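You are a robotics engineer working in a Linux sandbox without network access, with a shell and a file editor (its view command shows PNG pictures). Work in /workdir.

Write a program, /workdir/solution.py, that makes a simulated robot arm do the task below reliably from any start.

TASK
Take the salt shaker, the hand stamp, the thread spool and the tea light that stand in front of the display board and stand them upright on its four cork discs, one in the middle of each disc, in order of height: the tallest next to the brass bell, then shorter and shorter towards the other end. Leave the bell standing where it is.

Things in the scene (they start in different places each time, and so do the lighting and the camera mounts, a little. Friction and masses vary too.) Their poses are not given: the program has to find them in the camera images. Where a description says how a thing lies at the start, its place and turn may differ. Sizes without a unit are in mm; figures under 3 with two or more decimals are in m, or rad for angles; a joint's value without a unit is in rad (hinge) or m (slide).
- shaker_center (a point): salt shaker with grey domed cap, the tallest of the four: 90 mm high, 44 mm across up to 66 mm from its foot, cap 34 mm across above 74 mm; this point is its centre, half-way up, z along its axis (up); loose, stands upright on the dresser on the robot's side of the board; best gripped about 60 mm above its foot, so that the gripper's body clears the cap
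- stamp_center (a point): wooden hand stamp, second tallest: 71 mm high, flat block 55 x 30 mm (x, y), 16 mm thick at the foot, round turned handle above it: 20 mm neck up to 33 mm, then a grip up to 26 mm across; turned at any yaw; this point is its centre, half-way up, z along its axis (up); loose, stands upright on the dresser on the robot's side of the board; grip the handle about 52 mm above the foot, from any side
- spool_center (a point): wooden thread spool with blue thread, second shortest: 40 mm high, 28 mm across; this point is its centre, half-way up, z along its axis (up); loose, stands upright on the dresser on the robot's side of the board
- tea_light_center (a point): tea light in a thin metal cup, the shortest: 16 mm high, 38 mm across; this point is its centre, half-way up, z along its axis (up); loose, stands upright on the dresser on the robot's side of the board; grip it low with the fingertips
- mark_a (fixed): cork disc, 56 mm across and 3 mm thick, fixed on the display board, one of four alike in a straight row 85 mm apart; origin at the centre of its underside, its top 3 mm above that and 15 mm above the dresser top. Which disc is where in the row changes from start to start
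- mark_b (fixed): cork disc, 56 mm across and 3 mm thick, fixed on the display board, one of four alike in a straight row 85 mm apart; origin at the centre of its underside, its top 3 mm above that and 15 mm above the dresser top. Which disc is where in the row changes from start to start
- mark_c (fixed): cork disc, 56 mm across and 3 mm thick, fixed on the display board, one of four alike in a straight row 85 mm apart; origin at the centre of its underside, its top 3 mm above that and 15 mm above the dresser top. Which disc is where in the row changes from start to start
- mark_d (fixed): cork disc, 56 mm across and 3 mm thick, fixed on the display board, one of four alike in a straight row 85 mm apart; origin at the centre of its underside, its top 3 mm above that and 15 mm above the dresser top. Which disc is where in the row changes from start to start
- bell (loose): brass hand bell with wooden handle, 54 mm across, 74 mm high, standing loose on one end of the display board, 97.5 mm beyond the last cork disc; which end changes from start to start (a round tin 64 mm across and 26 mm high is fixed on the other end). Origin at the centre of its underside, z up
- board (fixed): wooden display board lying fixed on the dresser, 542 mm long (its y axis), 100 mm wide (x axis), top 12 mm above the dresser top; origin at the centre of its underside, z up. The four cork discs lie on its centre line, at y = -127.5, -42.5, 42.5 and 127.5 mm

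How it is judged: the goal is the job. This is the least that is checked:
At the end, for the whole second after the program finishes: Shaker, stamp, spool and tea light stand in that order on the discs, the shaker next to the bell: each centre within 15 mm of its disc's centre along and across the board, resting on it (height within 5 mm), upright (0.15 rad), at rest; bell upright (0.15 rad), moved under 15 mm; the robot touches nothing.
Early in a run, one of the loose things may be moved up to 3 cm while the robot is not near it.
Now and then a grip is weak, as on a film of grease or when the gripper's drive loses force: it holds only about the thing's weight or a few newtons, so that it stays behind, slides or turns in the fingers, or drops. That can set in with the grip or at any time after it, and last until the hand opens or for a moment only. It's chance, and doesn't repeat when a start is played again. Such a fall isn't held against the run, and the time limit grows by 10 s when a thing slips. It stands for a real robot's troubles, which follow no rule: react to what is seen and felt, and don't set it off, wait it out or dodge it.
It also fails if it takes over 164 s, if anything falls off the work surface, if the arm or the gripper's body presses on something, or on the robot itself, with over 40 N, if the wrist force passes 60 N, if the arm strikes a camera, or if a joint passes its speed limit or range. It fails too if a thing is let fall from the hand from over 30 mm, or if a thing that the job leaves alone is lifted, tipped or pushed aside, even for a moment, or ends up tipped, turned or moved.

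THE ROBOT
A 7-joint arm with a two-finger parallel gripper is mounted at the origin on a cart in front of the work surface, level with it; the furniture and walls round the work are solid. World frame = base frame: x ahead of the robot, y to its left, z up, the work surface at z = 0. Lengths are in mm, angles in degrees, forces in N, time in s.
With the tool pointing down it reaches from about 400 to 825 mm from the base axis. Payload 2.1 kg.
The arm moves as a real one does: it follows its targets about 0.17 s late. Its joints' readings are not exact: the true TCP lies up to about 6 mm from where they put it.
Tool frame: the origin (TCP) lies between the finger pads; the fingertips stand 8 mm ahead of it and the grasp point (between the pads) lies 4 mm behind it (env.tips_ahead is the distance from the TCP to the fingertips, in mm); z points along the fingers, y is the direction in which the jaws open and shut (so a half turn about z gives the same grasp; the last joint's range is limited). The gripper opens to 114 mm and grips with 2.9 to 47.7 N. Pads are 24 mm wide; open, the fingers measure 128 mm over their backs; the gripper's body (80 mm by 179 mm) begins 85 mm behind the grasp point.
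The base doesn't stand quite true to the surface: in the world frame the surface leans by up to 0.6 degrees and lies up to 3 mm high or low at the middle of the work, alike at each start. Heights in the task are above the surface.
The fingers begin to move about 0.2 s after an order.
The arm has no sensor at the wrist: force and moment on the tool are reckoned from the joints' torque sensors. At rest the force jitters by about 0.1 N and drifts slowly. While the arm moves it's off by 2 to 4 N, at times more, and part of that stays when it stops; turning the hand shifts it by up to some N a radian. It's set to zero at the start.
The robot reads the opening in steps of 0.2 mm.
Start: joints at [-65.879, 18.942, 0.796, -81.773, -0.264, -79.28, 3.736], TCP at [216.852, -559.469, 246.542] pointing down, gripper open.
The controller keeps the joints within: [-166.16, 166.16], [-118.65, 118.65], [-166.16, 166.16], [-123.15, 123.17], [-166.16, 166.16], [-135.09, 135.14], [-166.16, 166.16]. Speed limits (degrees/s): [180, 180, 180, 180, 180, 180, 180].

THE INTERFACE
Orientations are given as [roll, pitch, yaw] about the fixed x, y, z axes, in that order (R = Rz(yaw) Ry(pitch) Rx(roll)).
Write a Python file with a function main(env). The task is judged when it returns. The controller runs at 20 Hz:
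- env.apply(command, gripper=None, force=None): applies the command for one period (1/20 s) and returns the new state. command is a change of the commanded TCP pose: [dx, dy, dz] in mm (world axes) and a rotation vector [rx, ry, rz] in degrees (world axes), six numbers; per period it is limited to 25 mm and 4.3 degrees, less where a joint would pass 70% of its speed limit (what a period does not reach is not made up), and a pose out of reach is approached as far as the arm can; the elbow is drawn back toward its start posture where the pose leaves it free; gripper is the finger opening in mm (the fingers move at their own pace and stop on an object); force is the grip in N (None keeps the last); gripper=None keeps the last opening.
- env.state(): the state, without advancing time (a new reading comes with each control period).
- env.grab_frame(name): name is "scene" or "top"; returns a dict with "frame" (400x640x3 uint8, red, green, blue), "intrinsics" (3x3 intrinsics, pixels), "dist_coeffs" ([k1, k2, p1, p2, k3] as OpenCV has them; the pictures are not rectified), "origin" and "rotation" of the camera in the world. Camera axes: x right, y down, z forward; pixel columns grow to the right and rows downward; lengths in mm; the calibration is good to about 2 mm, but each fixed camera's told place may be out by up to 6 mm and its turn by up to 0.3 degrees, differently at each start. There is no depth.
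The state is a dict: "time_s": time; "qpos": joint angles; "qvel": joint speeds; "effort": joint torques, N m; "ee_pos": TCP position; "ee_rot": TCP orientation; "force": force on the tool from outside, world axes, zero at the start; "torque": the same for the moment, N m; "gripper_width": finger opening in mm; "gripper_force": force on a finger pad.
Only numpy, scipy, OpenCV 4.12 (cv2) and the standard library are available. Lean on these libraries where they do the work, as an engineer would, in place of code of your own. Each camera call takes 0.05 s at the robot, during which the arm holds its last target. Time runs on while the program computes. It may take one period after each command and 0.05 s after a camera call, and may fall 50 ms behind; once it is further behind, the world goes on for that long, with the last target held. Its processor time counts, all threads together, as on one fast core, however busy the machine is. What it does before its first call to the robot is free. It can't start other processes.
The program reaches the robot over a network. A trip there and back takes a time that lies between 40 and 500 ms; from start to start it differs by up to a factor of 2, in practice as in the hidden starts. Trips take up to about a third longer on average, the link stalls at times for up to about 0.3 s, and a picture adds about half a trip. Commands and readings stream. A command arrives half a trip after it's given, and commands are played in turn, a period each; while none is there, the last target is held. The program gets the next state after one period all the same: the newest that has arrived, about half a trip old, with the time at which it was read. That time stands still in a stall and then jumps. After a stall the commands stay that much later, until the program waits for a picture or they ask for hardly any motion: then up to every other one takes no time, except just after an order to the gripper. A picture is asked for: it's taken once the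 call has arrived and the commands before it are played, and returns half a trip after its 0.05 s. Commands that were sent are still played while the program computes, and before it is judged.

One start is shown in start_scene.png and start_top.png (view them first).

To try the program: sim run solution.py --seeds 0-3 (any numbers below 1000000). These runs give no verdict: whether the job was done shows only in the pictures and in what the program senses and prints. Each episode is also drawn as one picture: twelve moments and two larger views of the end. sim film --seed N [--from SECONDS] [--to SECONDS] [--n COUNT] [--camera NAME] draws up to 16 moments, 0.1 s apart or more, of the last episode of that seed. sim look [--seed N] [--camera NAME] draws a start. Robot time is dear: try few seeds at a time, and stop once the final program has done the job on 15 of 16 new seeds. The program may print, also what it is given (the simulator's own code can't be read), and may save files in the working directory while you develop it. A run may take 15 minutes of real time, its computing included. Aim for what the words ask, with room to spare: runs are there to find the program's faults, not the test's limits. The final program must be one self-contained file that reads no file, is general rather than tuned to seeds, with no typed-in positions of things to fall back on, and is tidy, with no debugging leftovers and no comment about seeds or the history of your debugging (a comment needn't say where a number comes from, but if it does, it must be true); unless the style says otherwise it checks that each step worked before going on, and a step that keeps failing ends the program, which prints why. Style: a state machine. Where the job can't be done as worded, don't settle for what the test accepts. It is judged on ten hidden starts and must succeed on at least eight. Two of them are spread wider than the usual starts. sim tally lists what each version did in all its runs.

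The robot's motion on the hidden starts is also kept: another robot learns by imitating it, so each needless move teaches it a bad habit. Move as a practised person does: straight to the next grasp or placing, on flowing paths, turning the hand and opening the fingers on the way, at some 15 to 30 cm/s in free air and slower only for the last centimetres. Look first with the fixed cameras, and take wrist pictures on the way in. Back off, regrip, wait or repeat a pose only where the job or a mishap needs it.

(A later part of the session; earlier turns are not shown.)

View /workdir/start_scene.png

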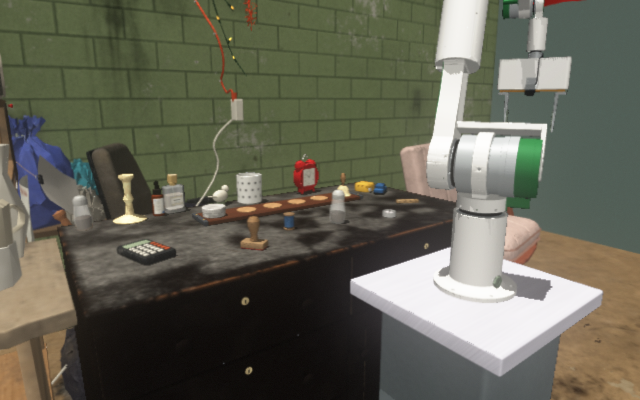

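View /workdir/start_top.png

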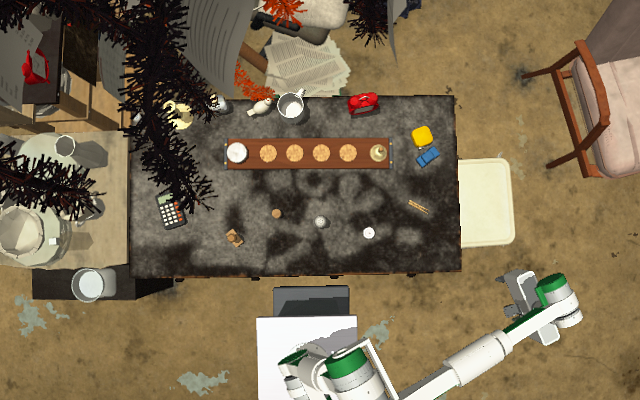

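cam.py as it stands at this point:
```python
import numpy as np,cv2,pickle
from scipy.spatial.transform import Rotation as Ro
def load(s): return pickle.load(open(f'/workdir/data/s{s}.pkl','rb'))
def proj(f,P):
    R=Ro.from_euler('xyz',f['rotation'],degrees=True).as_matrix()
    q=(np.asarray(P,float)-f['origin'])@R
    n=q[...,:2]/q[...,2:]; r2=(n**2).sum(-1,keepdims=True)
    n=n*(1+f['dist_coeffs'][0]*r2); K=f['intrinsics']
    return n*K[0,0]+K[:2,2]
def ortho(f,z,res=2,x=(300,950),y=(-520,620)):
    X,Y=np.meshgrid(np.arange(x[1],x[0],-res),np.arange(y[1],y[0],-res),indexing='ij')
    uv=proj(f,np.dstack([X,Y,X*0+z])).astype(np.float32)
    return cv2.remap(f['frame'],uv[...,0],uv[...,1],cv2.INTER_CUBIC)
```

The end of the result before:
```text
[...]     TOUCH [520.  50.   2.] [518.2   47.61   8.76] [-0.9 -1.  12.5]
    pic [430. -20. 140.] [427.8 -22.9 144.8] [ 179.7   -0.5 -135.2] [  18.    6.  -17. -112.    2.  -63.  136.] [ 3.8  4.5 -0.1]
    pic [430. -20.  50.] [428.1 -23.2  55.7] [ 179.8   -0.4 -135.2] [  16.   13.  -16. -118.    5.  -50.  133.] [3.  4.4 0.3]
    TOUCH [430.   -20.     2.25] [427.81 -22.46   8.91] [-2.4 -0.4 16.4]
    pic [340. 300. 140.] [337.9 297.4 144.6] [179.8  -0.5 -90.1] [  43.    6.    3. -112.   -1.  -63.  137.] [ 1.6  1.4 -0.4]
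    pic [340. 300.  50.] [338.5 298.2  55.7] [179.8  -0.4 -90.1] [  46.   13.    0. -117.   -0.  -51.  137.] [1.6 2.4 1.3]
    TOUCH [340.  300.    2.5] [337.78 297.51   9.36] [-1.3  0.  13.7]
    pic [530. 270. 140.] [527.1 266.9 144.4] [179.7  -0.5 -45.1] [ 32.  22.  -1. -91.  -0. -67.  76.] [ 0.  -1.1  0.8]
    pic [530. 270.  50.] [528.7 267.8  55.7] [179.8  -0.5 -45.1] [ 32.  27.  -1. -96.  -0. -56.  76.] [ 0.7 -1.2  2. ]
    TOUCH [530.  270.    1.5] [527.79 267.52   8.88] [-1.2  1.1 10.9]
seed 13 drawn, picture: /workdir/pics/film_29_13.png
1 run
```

```bash
cd /workdir; python3 -c "import matplotlib" ; python3 - <<'E'
from cam import *
np.set_printoptions(suppress=True,precision=1,linewidth=200)
log,pics=pickle.load(open('data/explore.pkl','rb'))
off=np.array([216.852, -559.469, 246.542])-log[0][0]
for i in list(range(0,100,2))+list(range(170,215,1)):
    c,r,g,s=log[i]; print(i,round(s['time_s'],2),c+off,s['ee_pos'],s['force'],g,round(s['gripper_width'],1))
ims=[]
for p in pics[:16]:
    s=p['state']; row=[]
    for n,z,h in(('scene',50,50),('top',130,50)):
        u=proj(p[n],s['ee_pos']+[0,0,z]); 
        c=cv2.getRectSubPix(p[n]['frame'],(2*h+1,2*h+1),tuple(np.round(u))); c=cv2.resize(c,None,fx=3,fy=3,interpolation=cv2.INTER_CUBIC)
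        t=(proj(p[n],s['ee_pos'])-np.round(u)+h)*3+1; cv2.circle(c,tuple(np.round(t).astype(int)),2,(255,0,0),-1)
        row.append(c)
    ims.append(np.hstack(row))
cv2.imwrite('m.png',np.vstack([np.hstack(ims[i:i+3]) for i in range(0,15,3)])[...,::-1])
cv2.imwrite('m0.png',np.vstack([np.hstack([pics[i]['top']['frame'],pics[i]['scene']['frame']]) for i in (2,6,8,14)])[...,::-1])
E
```

View /workdir/m.png

View /workdir/m0.png

```text
0 0.0 [ 216.9 -559.5  246.5] [ 219.  -557.   241.9] [0. 0. 0.] None 113.6
2 0.08 [ 216.9 -559.5  246.5] [ 218.8 -557.1  242. ] [0.3 0.2 0.1] None 113.6
4 0.18 [ 216.9 -559.5  246.5] [ 218.4 -557.2  241.9] [0.6 0.2 0.2] None 113.6
6 0.28 [ 216.9 -559.5  246.5] [ 218.4 -557.2  241.9] [0.7 0.3 0.4] None 113.6
8 0.38 [ 216.9 -559.5  246.5] [ 218.4 -557.2  241.9] [0.9 0.6 0.4] None 113.6
10 0.97 [ 217.3 -558.9  246.4] [ 218.4 -557.2  241.9] [0.3 0.9 0.5] 70 113.6
12 1.07 [ 220.4 -554.2  244.9] [ 218.4 -557.2  241.9] [0.4 1.  0.4] 70 113.6
14 1.18 [ 226.3 -545.4  242.2] [ 218.4 -557.2  241.9] [0.6 0.9 0.5] 70 113.6
16 1.27 [ 234.8 -532.9  238.3] [ 219.2 -556.4  242. ] [0.4 0.5 0.6] 70 113.0
18 1.38 [ 245.4 -517.3  233.4] [ 222.3 -551.7  241.5] [ 0.9  0.7 -0.1] 70 103.2
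20 1.48 [ 257.8 -498.9  227.7] [ 228.3 -542.7  239.8] [-0.1 -0.2  0.2] 70 90.2
22 1.57 [ 271.7 -478.3  221.2] [ 237.1 -530.   236.5] [0.  0.8 0.1] 70 76.7
24 1.68 [ 286.8 -456.   214.3] [ 247.4 -514.5  231.8] [0.5 0.4 0.5] 70 70.8
26 1.77 [ 302.7 -432.5  207. ] [ 259.2 -496.5  226.3] [-0.1  0.6  1.1] 70 70.2
28 1.88 [ 319.1 -408.2  199.4] [ 273.2 -476.   220. ] [0.6 0.1 1.1] 70 70.0
30 1.98 [ 335.6 -383.7  191.8] [ 288.5 -453.8  213.2] [ 0.4 -0.4  0. ] 70 70.0
32 2.08 [ 352.  -359.5  184.2] [ 304.4 -430.5  205.9] [ 0.8  0.1 -0.1] 70 70.0
34 2.17 [ 367.9 -335.9  176.9] [ 320.8 -406.4  198.5] [0.9 0.3 0.2] 70 70.0
36 2.27 [ 383.  -313.6  169.9] [ 337.3 -382.1  190.9] [ 2.3  0.9 -0. ] 70 70.0
38 2.38 [ 396.9 -293.1  163.5] [ 353.6 -358.   183.5] [ 1.6  1.3 -0.1] 70 70.0
40 2.48 [ 409.3 -274.7  157.8] [ 369.7 -334.2  176.2] [1.3 0.9 0.1] 70 70.0
42 2.58 [ 419.9 -259.   152.9] [ 385.  -311.6  169.4] [0.4 1.1 0.4] 70 70.0
44 2.67 [ 428.3 -246.5  149. ] [ 398.3 -291.4  163.5] [0.7 0.6 0.9] 70 70.0
46 2.77 [ 434.3 -237.7  146.2] [ 410.4 -273.4  159.2] [1.8 1.4 0.3] 70 70.0
48 2.88 [ 437.4 -233.1  144.8] [ 420.5 -258.1  154.8] [1.3 1.6 0.1] 70 70.0
50 2.98 [ 437.8 -232.5  144.6] [ 428.5 -245.9  151.2] [2.  2.2 0.6] None 70.0
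52 3.08 [ 437.8 -232.5  144.6] [ 434.1 -237.5  148.6] [1.7 1.3 0.2] None 70.0
54 3.17 [ 437.8 -232.5  144.6] [ 437.5 -232.7  146.7] [1.3 1.3 0.6] None 70.0
56 3.27 [ 437.8 -232.5  144.6] [ 437.7 -231.8  145.4] [1.4 1.2 0.8] None 70.0
58 3.38 [ 437.8 -232.5  144.6] [ 437.1 -232.1  144.5] [2.4 1.4 0.8] None 70.0
60 3.97 [ 437.8 -232.5  142.1] [ 437.5 -232.4  144.4] [2.  1.9 0.4] 70 70.0
62 4.07 [ 437.8 -232.5  125.2] [ 437.6 -232.4  144.5] [1.8 1.9 0.4] 70 70.0
64 4.17 [ 437.8 -232.5   99.6] [ 437.9 -232.6  144.1] [1.5 2.1 0.4] 70 70.0
66 4.27 [ 437.8 -232.5   74.1] [ 439.7 -233.4  138.2] [2.3 1.8 2.9] 70 70.0
68 4.37 [ 437.8 -232.5   57.1] [ 441.8 -233.8  120.8] [1.1 2.1 1.5] 70 70.0
70 4.47 [ 437.8 -232.5   54.6] [ 441.1 -233.5   97.6] [1.4 1.6 1.4] None 70.0
72 4.57 [ 437.8 -232.5   54.6] [ 440.3 -233.2   75.9] [2.5 2.  1.1] None 70.0
74 4.67 [ 437.8 -232.5   54.6] [ 439.4 -233.3   62.7] [ 0.5  2.2 -0.8] None 70.0
76 4.77 [ 437.8 -232.5   54.6] [ 438.6 -234.2   57.7] [1.7 1.9 0.3] None 70.0
78 4.87 [ 437.8 -232.5   54.6] [ 438.3 -234.    56.1] [2.  2.6 0.5] None 70.0
80 5.46 [ 437.8 -232.5   53.8] [ 437.7 -232.4   54.6] [1.6 1.7 1.2] 20 70.0
82 5.56 [ 437.8 -232.5   48.1] [ 437.7 -232.4   54.5] [1.8 1.8 1. ] 20 70.0
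84 5.66 [ 437.8 -232.5   39.6] [ 437.8 -232.5   54.3] [1.6 2.  1. ] 20 70.0
86 5.76 [ 437.8 -232.5   31.1] [ 438.3 -232.7   52.1] [2.5 2.4 1.1] 20 69.6
88 5.86 [ 437.8 -232.5   25.5] [ 438.2 -232.6   46.3] [1.5 2.6 1.6] 20 59.6
90 5.96 [ 437.8 -232.5   24.6] [ 438.  -232.5   38.4] [0.8 2.9 1.1] None 46.5
92 6.06 [ 437.8 -232.5   24.6] [ 437.7 -232.4   31.1] [2.2 1.7 0.8] None 33.0
94 6.16 [ 437.8 -232.5   24.6] [ 437.6 -232.3   26.8] [1.4 2.5 1.2] None 22.2
96 6.26 [ 437.8 -232.5   24.6] [ 437.8 -232.4   25.3] [0.8 3.3 1.9] None 20.2
98 6.36 [ 437.8 -232.5   24.6] [ 437.8 -232.4   24.8] [1.3 3.  2. ] None 20.0
170 9.96 [ 437.8 -232.5    7.4] [ 437.9 -232.5    9.1] [2.6 1.8 3.9] None 20.0
171 10.01 [ 437.8 -232.5    7.1] [ 437.9 -232.5    9.1] [2.5 1.9 5.8] None 20.0
172 10.06 [ 437.8 -232.5    6.9] [ 437.9 -232.5    9.1] [2.5 1.9 6.9] None 20.0
173 10.11 [ 437.8 -232.5    6.6] [ 437.9 -232.5    9. ] [2.6 1.8 8.7] None 20.0
174 10.16 [ 437.8 -232.5    6.6] [ 437.9 -232.5    9. ] [2.4 1.9 9.9] None 20.0
175 10.21 [ 437.8 -232.5    6.6] [ 437.9 -232.5    9. ] [ 2.3  2.2 11.2] None 20.0
176 10.26 [ 437.8 -232.5    6.6] [ 437.9 -232.5    9. ] [ 1.9  2.5 12.6] None 20.0
177 10.31 [ 437.8 -232.5    6.6] [ 437.9 -232.5    9. ] [ 1.6  2.5 13.6] None 20.0
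178 10.36 [ 437.8 -232.5    6.6] [ 437.9 -232.5    8.9] [ 1.5  2.7 14.3] None 20.0
179 10.41 [ 437.8 -232.5    6.6] [ 437.9 -232.5    9. ] [ 1.5  2.5 14.7] None 20.0
180 10.46 [ 437.8 -232.5    6.6] [ 437.9 -232.5    9. ] [ 1.4  2.7 14.9] None 20.0
181 10.51 [ 437.8 -232.5    6.6] [ 437.9 -232.5    8.9] [ 1.2  2.6 15. ] None 20.0
182 10.56 [ 437.8 -232.5    8.9] [ 437.9 -232.5    8.9] [ 1.6  2.6 15.2] 70 20.0
183 10.61 [ 437.8 -232.5   15.4] [ 437.9 -232.5    8.9] [ 1.4  2.5 15.4] 70 20.0
184 10.66 [ 437.8 -232.5   25.3] [ 437.9 -232.5    8.9] [ 1.5  2.6 15.2] 70 20.0
185 10.71 [ 437.8 -232.5   37.8] [ 437.9 -232.5    9. ] [ 1.6  2.4 14.9] 70 20.0
186 10.76 [ 437.8 -232.5   52.2] [ 437.9 -232.5    9. ] [ 2.1  2.3 12.6] 70 20.0
187 10.81 [ 437.8 -232.5   67.7] [ 437.9 -232.5    9.2] [2.4 1.7 1. ] 70 20.0
188 10.86 [ 437.8 -232.5   83.6] [ 435.9 -231.8   11.6] [ 2.9  2.  -1. ] 70 20.6
189 10.91 [ 437.8 -232.5   99.1] [ 433.  -230.5   18.1] [ 3.1  2.5 -1.1] 70 24.5
190 10.96 [ 437.8 -232.5  113.5] [ 432.6 -230.    27.5] [ 2.3  3.1 -1. ] 70 30.4
191 11.01 [ 437.8 -232.5  126. ] [ 433.5 -230.3   39.4] [ 1.5  2.1 -1.1] 70 36.7
192 11.06 [ 437.8 -232.5  135.8] [ 434.6 -230.7   52.8] [ 1.9  2.4 -1. ] 70 43.5
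193 11.11 [ 437.8 -232.5  142.3] [ 435.8 -231.3   67.3] [ 1.3  2.6 -0.8] 70 50.2
194 11.16 [ 437.8 -232.5  144.6] [ 436.7 -231.7   81.9] [ 1.3  1.1 -0.5] 70 56.9
195 11.21 [ 438.4 -232.6  144.6] [ 437.  -231.8   96.1] [1.9 2.9 0. ] 70 63.6
196 11.26 [ 440.1 -233.   144.6] [ 437.2 -231.9  109. ] [1.9 2.9 0.7] 70 67.7
197 11.31 [ 442.7 -233.7  144.6] [ 437.5 -231.9  119.9] [ 2.1  2.5 -0.5] 70 69.2
198 11.36 [ 446.2 -234.5  144.6] [ 437.6 -231.8  128.1] [1.2 1.4 0.1] 70 69.8
199 11.41 [ 450.3 -235.6  144.6] [ 437.7 -231.5  133.6] [1.3 1.9 0.2] 70 70.0
200 11.46 [ 455.1 -236.8  144.6] [ 437.7 -231.2  137.2] [ 1.1  2.6 -0.3] 70 70.0
201 11.51 [ 460.4 -238.1  144.6] [ 437.7 -230.8  139.5] [ 0.3  1.9 -0.1] 70 70.0
202 11.56 [ 466.  -239.5  144.6] [ 439.4 -231.2  141.5] [ 0.7  1.5 -0.5] 70 70.0
203 11.61 [ 471.9 -241.   144.6] [ 442.5 -232.2  143.1] [ 0.7  2.5 -0.5] 70 70.0
204 11.66 [ 477.8 -242.5  144.6] [ 446.  -233.   143.8] [-0.1  1.4 -0.5] 70 70.0
205 11.71 [ 483.8 -244.   144.6] [ 450.1 -233.9  144.1] [0.2 1.9 0.9] 70 70.0
206 11.76 [ 489.7 -245.4  144.6] [ 454.7 -235.1  144.3] [ 0.7  1.2 -0.7] 70 70.0
207 11.81 [ 495.3 -246.8  144.6] [ 459.9 -236.3  144.4] [0.2 1.  0.6] 70 70.0
208 11.86 [ 500.6 -248.1  144.6] [ 465.3 -237.6  144.5] [1.3 2.  0.5] 70 70.0
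209 11.91 [ 505.3 -249.3  144.6] [ 471.  -239.   144.5] [ 1.   1.7 -0.3] 70 70.0
210 11.96 [ 509.5 -250.4  144.6] [ 476.8 -240.5  144.5] [0.3 0.  0.1] 70 70.0
211 12.01 [ 513.  -251.3  144.6] [ 482.5 -241.9  144.5] [0.7 0.3 0.2] 70 70.0
212 12.06 [ 515.6 -251.9  144.6] [ 488.2 -243.3  144.5] [ 0.5 -0.  -0. ] 70 70.0
213 12.11 [ 517.3 -252.3  144.6] [ 493.8 -244.7  144.5] [ 0.3  0.1 -0.2] 70 70.0
214 12.16 [ 517.8 -252.5  144.6] [ 499.4 -246.1  144.4] [-0.2 -0.1  1. ] 70 70.0
Traceback (most recent call last):
  File "<string>", line 1, in <module>
    import matplotlib
ModuleNotFoundError: No module named 'matplotlib'
```

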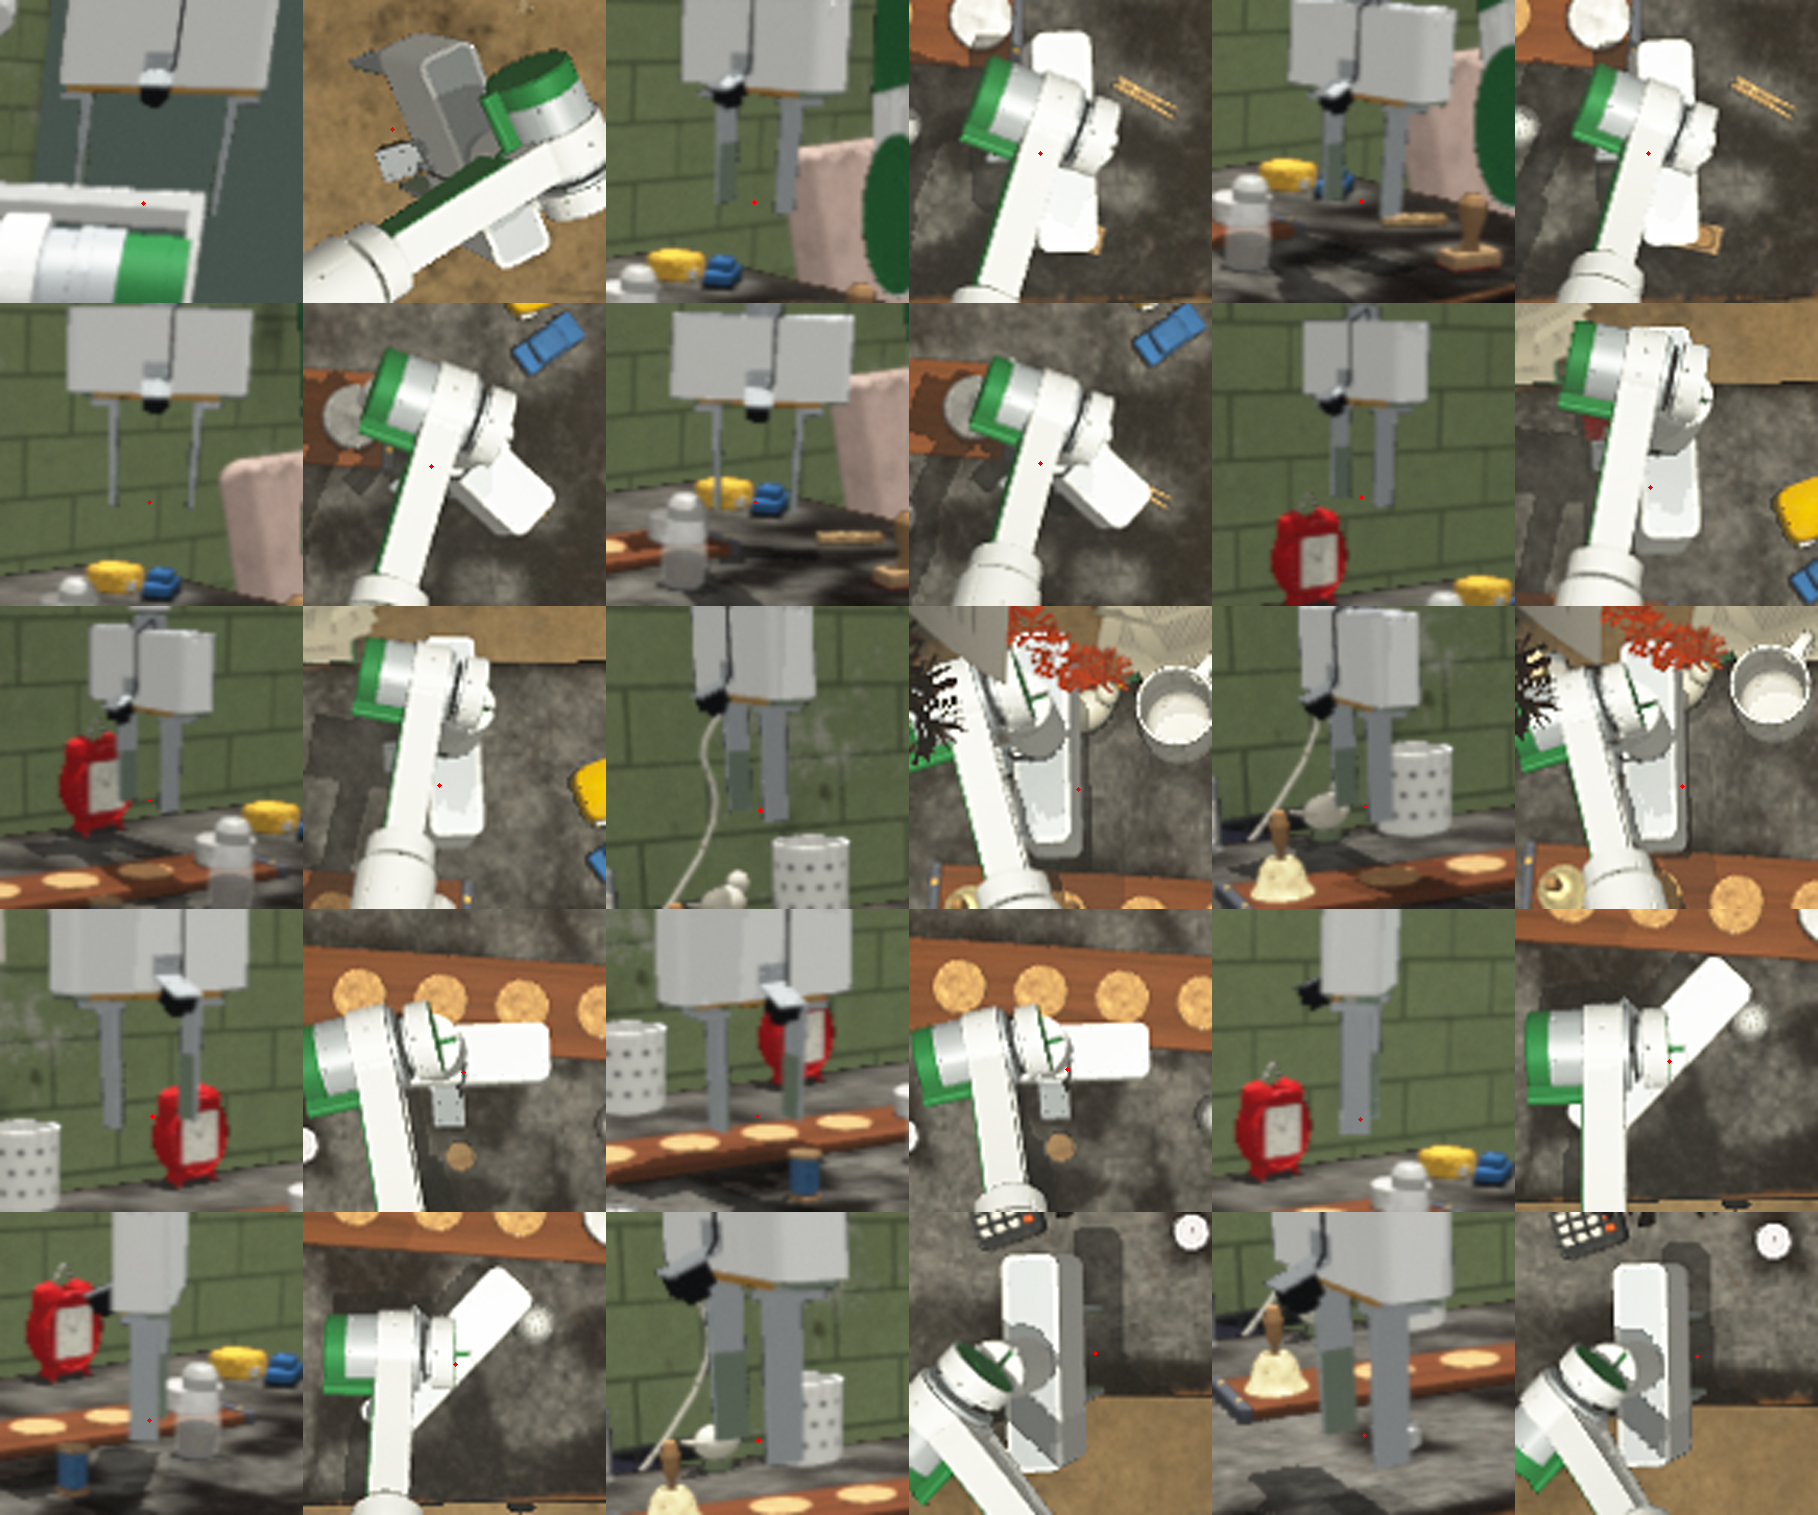

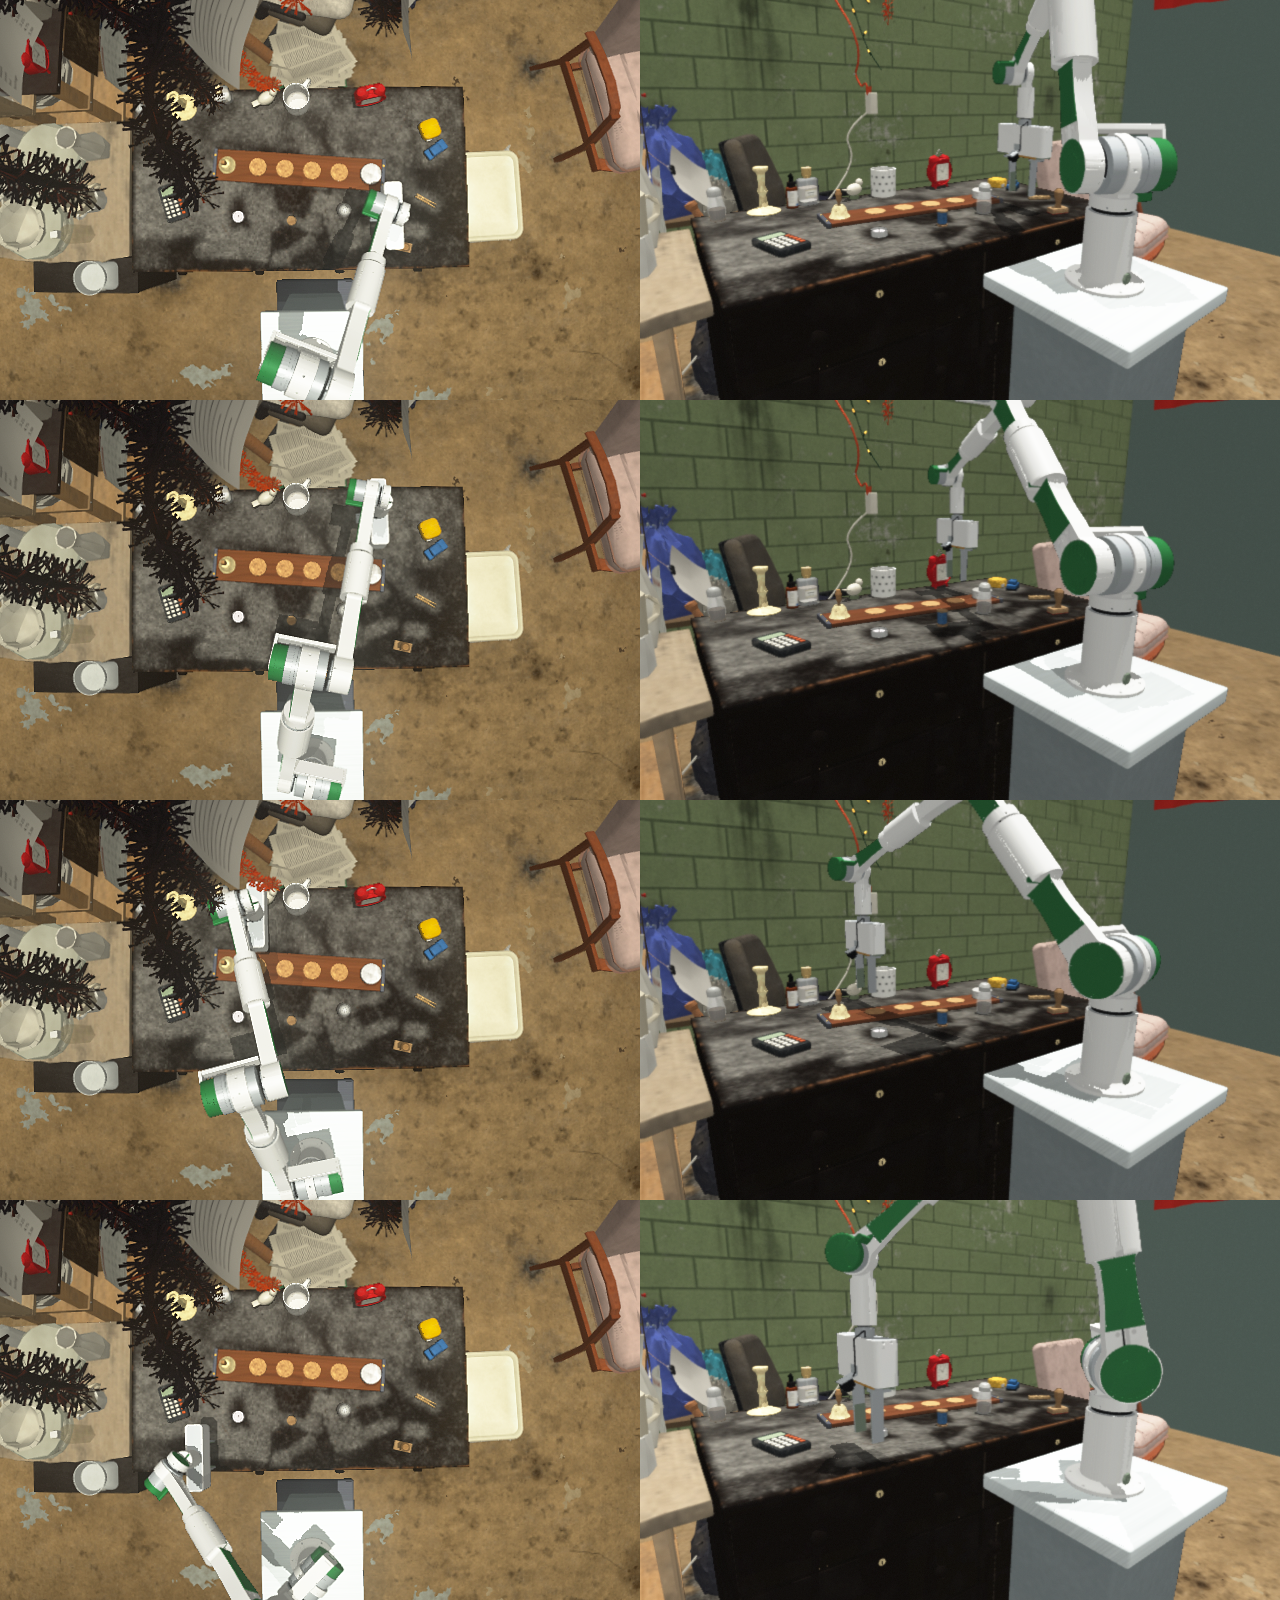

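```bash
cd /workdir; cat >> cam.py <<'E'
def back(f,uv,z):
    R=Ro.from_euler('xyz',f['rotation'],degrees=True).as_matrix()
    n=cv2.undistortPoints(np.array([[uv]],float),f['intrinsics'],f['dist_coeffs'])[0,0]
    d=R@np.r_[n,1]; return f['origin']+d*(z-f['origin'][2])/d[2]
E
cat > labels.py <<'E'
from cam import *
# hand-read from the rectified montages: shaker, stamp, spool, tea light
L={4:[(369,277),(169,227),(439,289),(285,247)],5:[(832,204),(898,232),(744,296),(1043,263)],6:[(1508,271),(1555,242),(1400,220),(1288,246)],
7:[(353,552),(446,540),(158,535),(258,553)],8:[(1044,632),(936,558),(788,607),(763,565)],9:[(1557,552),(1404,531),(1586,553),(1295,597)],
10:[(357,866),(440,925),(282,861),(243,865)],11:[(874,916),(994,944),(778,933),(1012,890)],12:[(1546,906),(1433,860),(1509,862),(1305,953)],
13:[(364,1215),(453,1274),(280,1230),(188,1230)],14:[(858,1193),(973,1203),(741,1245),(950,1162)],15:[(1529,1247),(1308,1242),(1421,1174),(1499,1172)],
16:[(417,274),(362,238),(307,188),(201,219)],17:[(985,252),(1024,261),(753,283),(794,258)],18:[(1341,198),(1289,264),(1468,231),(1547,228)],
19:[(412,577),(191,575),(211,540),(302,548)],20:[(814,577),(1078,624),(876,586),(776,581)],21:[(1494,523),(1307,591),(1439,537),(1619,592)],
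22:[(446,836),(203,940),(305,913),(210,881)],23:[(927,885),(747,868),(988,899),(890,901)],24:[(1505,874),(1308,855),(1437,875),(1594,911)],
25:[(359,1212),(223,1222),(439,1252),(150,1182)],26:[(925,1212),(995,1272),(790,1207),(767,1260)],27:[(1272,1180),(1574,1220),(1537,1202),(1412,1201)]}
T={}
for s,l in L.items():
    f=load(s)['top']; T[s]=[back(f,proj(f,[950-2*(v%325),620-2*(u%570),15]),z)[:2] for (u,v),z in zip(l,(82,16,40,14))]
E
python3 - <<'E'
from labels import *
A=np.array(list(T.values())).reshape(-1,2); r=np.hypot(*A.T); print(A.min(0),A.max(0),r.min(),r.max(),np.degrees(np.arctan2(A[:,1],A[:,0])).round().min(),np.degrees(np.arctan2(A[:,1],A[:,0])).max())
rows=[]
for k in range(4):
  ss=sorted(T,key=lambda s:-T[s][k][1]); ss=ss[:5]+[20,23,11,ss[-1]]
  for n in('scene','top'):
    row=[]
    for s in ss:
        f=load(s)[n]; u=np.round(proj(f,np.r_[T[s][k],[45,35,20,8][k]]))
        c=cv2.resize(cv2.getRectSubPix(f['frame'],(35,45 if n=='scene' and k<2 else 27),tuple(u)),None,fx=6,fy=6,interpolation=cv2.INTER_NEAREST); cv2.putText(c,str(s),(3,15),0,.5,(255,255,0),1); row.append(c)
    rows.append(np.hstack(row))
cv2.imwrite('m.png',np.vstack(rows)[...,::-1])
E
```

View /workdir/m.png

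```text
[ 338.47076762 -395.75337596] [576.12093512 339.45177706] 413.0172634893616 632.9160836650352 -48.0 40.154829697049465
```

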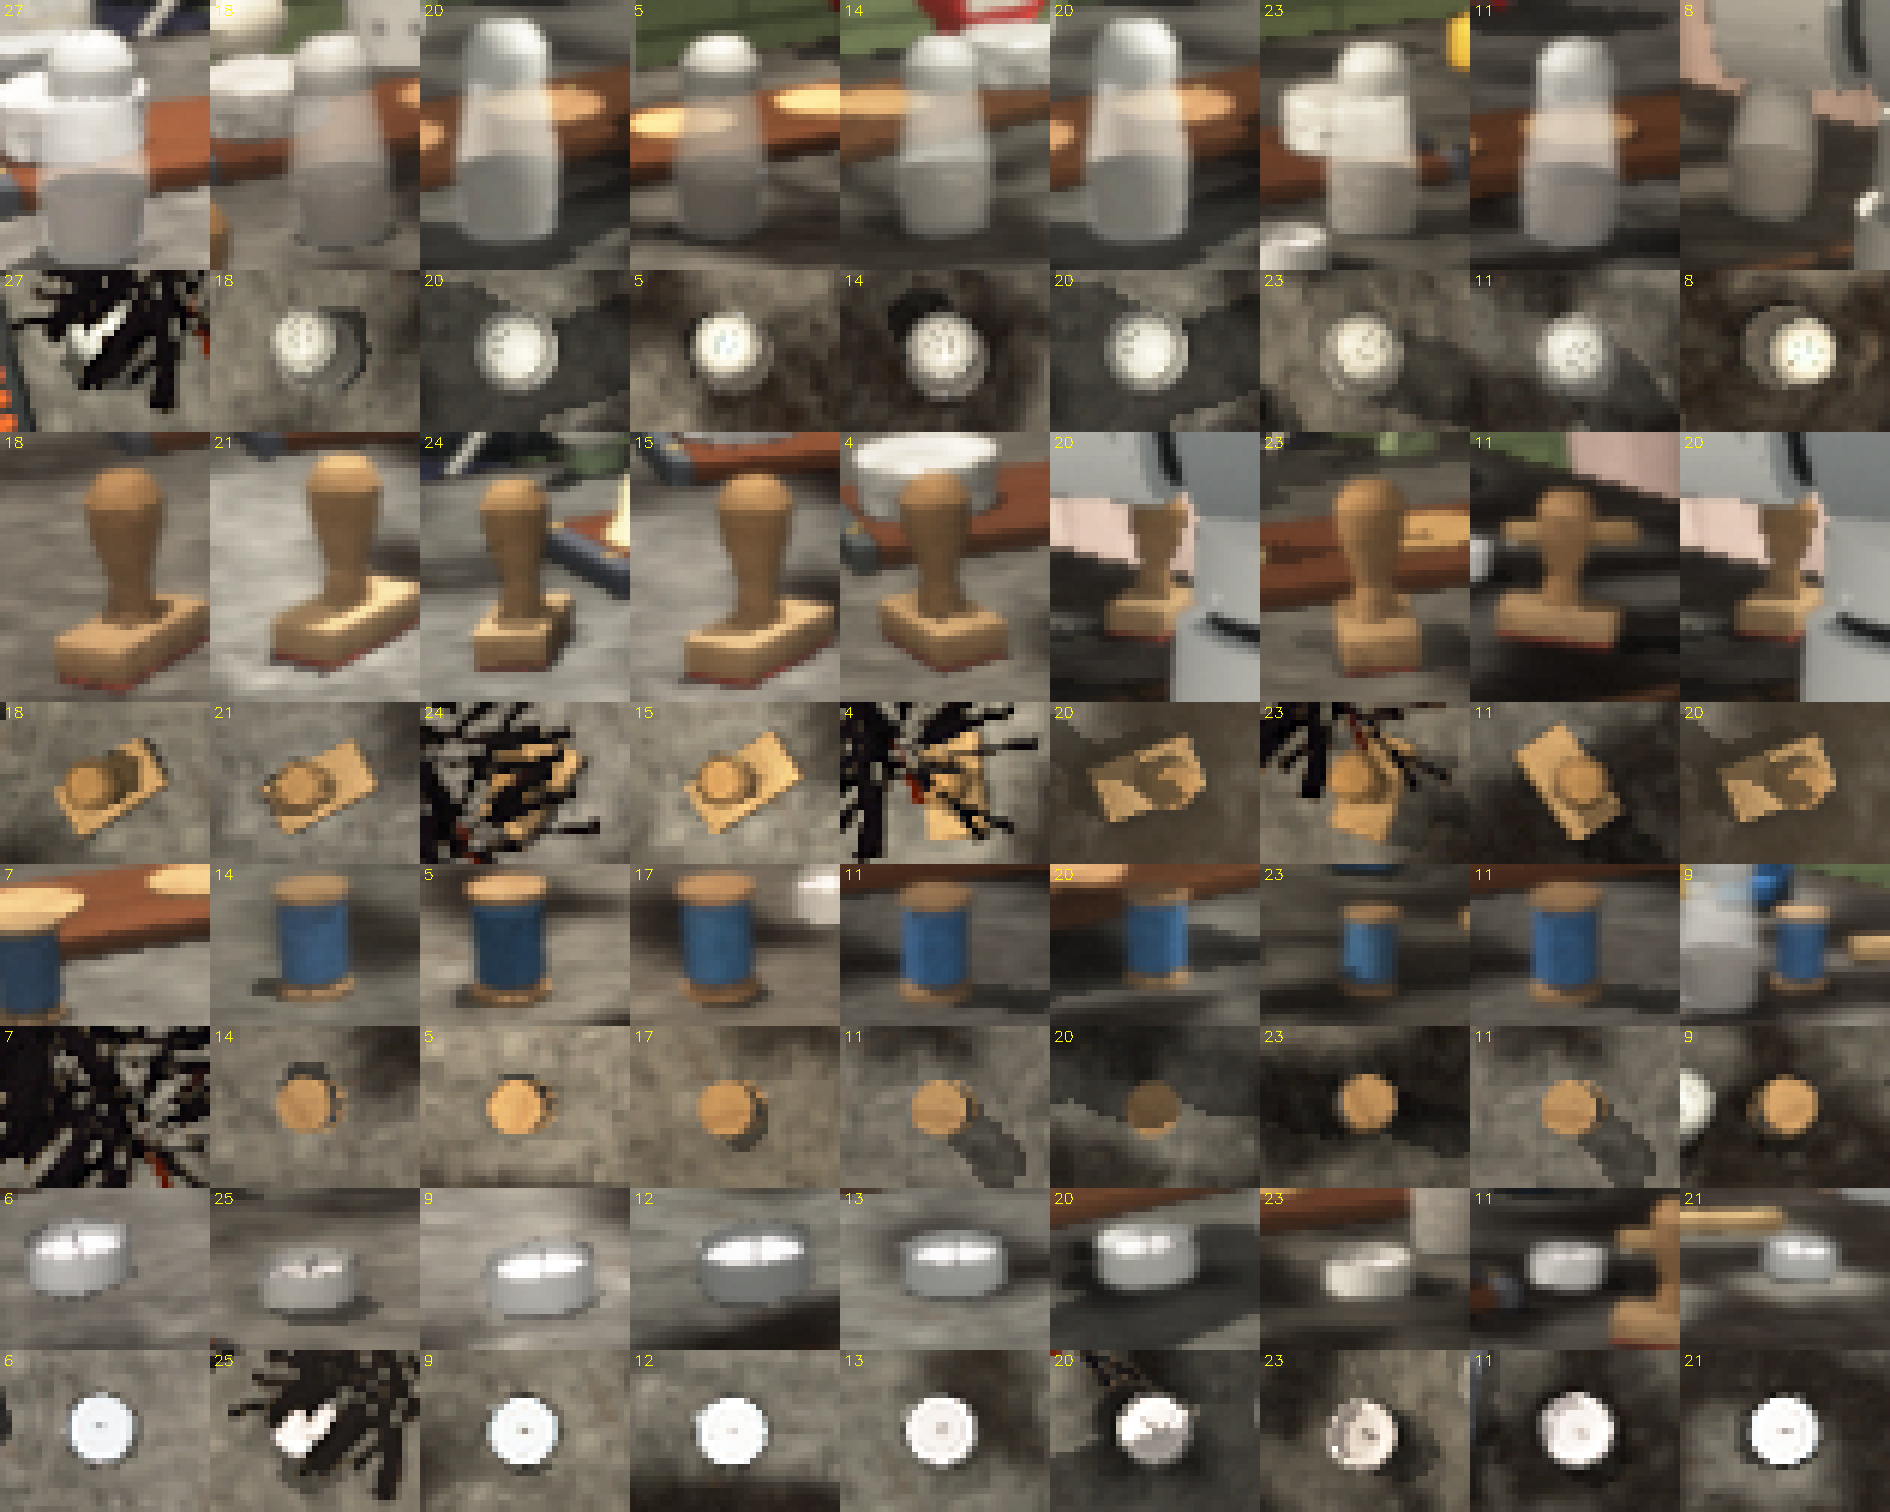

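```bash
cd /workdir; python3 - <<'E'
from cam import *
from scipy.optimize import least_squares
np.set_printoptions(suppress=True,precision=2,linewidth=200)
log,pics=pickle.load(open('data/explore.pkl','rb'))
Q=np.array([l[3]['qpos'] for l in log[::10]]);P=np.array([l[3]['ee_pos'] for l in log[::10]])
def fk(q,d):
    R=Ro.from_euler('ZY',q[:,:2],degrees=True); p=np.array([0,0,d[0]])+R.apply([0,0,d[1]])
    R=R*Ro.from_euler('ZY',q[:,2:4]*[1,-1],degrees=True); p=p+R.apply([0,0,d[2]])
    R=R*Ro.from_euler('ZY',q[:,4:6]*[1,-1],degrees=True); return p+R.apply([0,0,d[3]])
r=least_squares(lambda d:(fk(Q,d)-P).ravel(),[300,400,400,400]); print(r.x,np.abs(r.fun).max())
ims=[]
for i in (3,9,13,15):
  p=pics[i]; s=p['state']; R=Ro.from_euler('xyz',s['ee_rot'],degrees=True); col=[]
  for n,z,h in(('scene',110,56),('top',230,56)):
    u=np.round(proj(p[n],s['ee_pos']+[0,0,z])); c=cv2.resize(cv2.getRectSubPix(p[n]['frame'],(2*h+1,2*h+1),tuple(u)),None,fx=4,fy=4,interpolation=cv2.INTER_CUBIC)
    for col_,pts in (((255,0,0),[[x,y,z] for x in(-27,27) for y in(-89.5,89.5) for z in(-89,-175)]),((0,255,255),[[-70,0,-95],[-50,0,-75],[0,0,8],[0,0,-r.x[3]]])):
      for t in (proj(p[n],s['ee_pos']+R.apply(pts))-u+h)*4+1.5: cv2.circle(c,tuple(np.round(t).astype(int)),2,col_,-1)
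    col.append(c)
  ims.append(np.vstack(col))
cv2.imwrite('m.png',np.hstack(ims)[...,::-1])
from labels import T
for s in (4,8,11,20,21,23,25):
    d=load(s); 
    def px(n,k,z): u=np.round(proj(d[n],np.r_[T[s][k],z])).astype(int); return d[n]['frame'][u[1],u[0]]
    print(s,px('top',2,40),px('scene',2,20),px('scene',1,50),px('top',0,88),px('scene',0,20),d['top']['frame'].reshape(-1,3).min(0))
E
```

View /workdir/m.png

```text
[2842.17  487.08  454.33 2969.92] 48.1840426537363
4 [226 179 116] [49 69 89] [95 72 49] [224 232 231] [112 105  95] [0 0 0]
8 [226 172 103] [53 72 90] [104  77  50] [251 254 251] [119 109  95] [0 0 0]
11 [187 145  95] [ 45  74 105] [118  88  58] [216 210 193] [130 122 113] [0 0 0]
20 [104  83  56] [45 72 99] [106  83  56] [250 248 239] [131 127 118] [0 0 0]
21 [193 151 102] [ 50  78 105] [137 122 104] [248 246 239] [125 120 114] [0 0 0]
23 [187 141  87] [ 66 100 128] [118  86  56] [239 234 215] [160 148 132] [0 0 0]
25 [171 133  87] [44 68 91] [109  81  52] [230 226 212] [114 109 100] [0 0 0]
```

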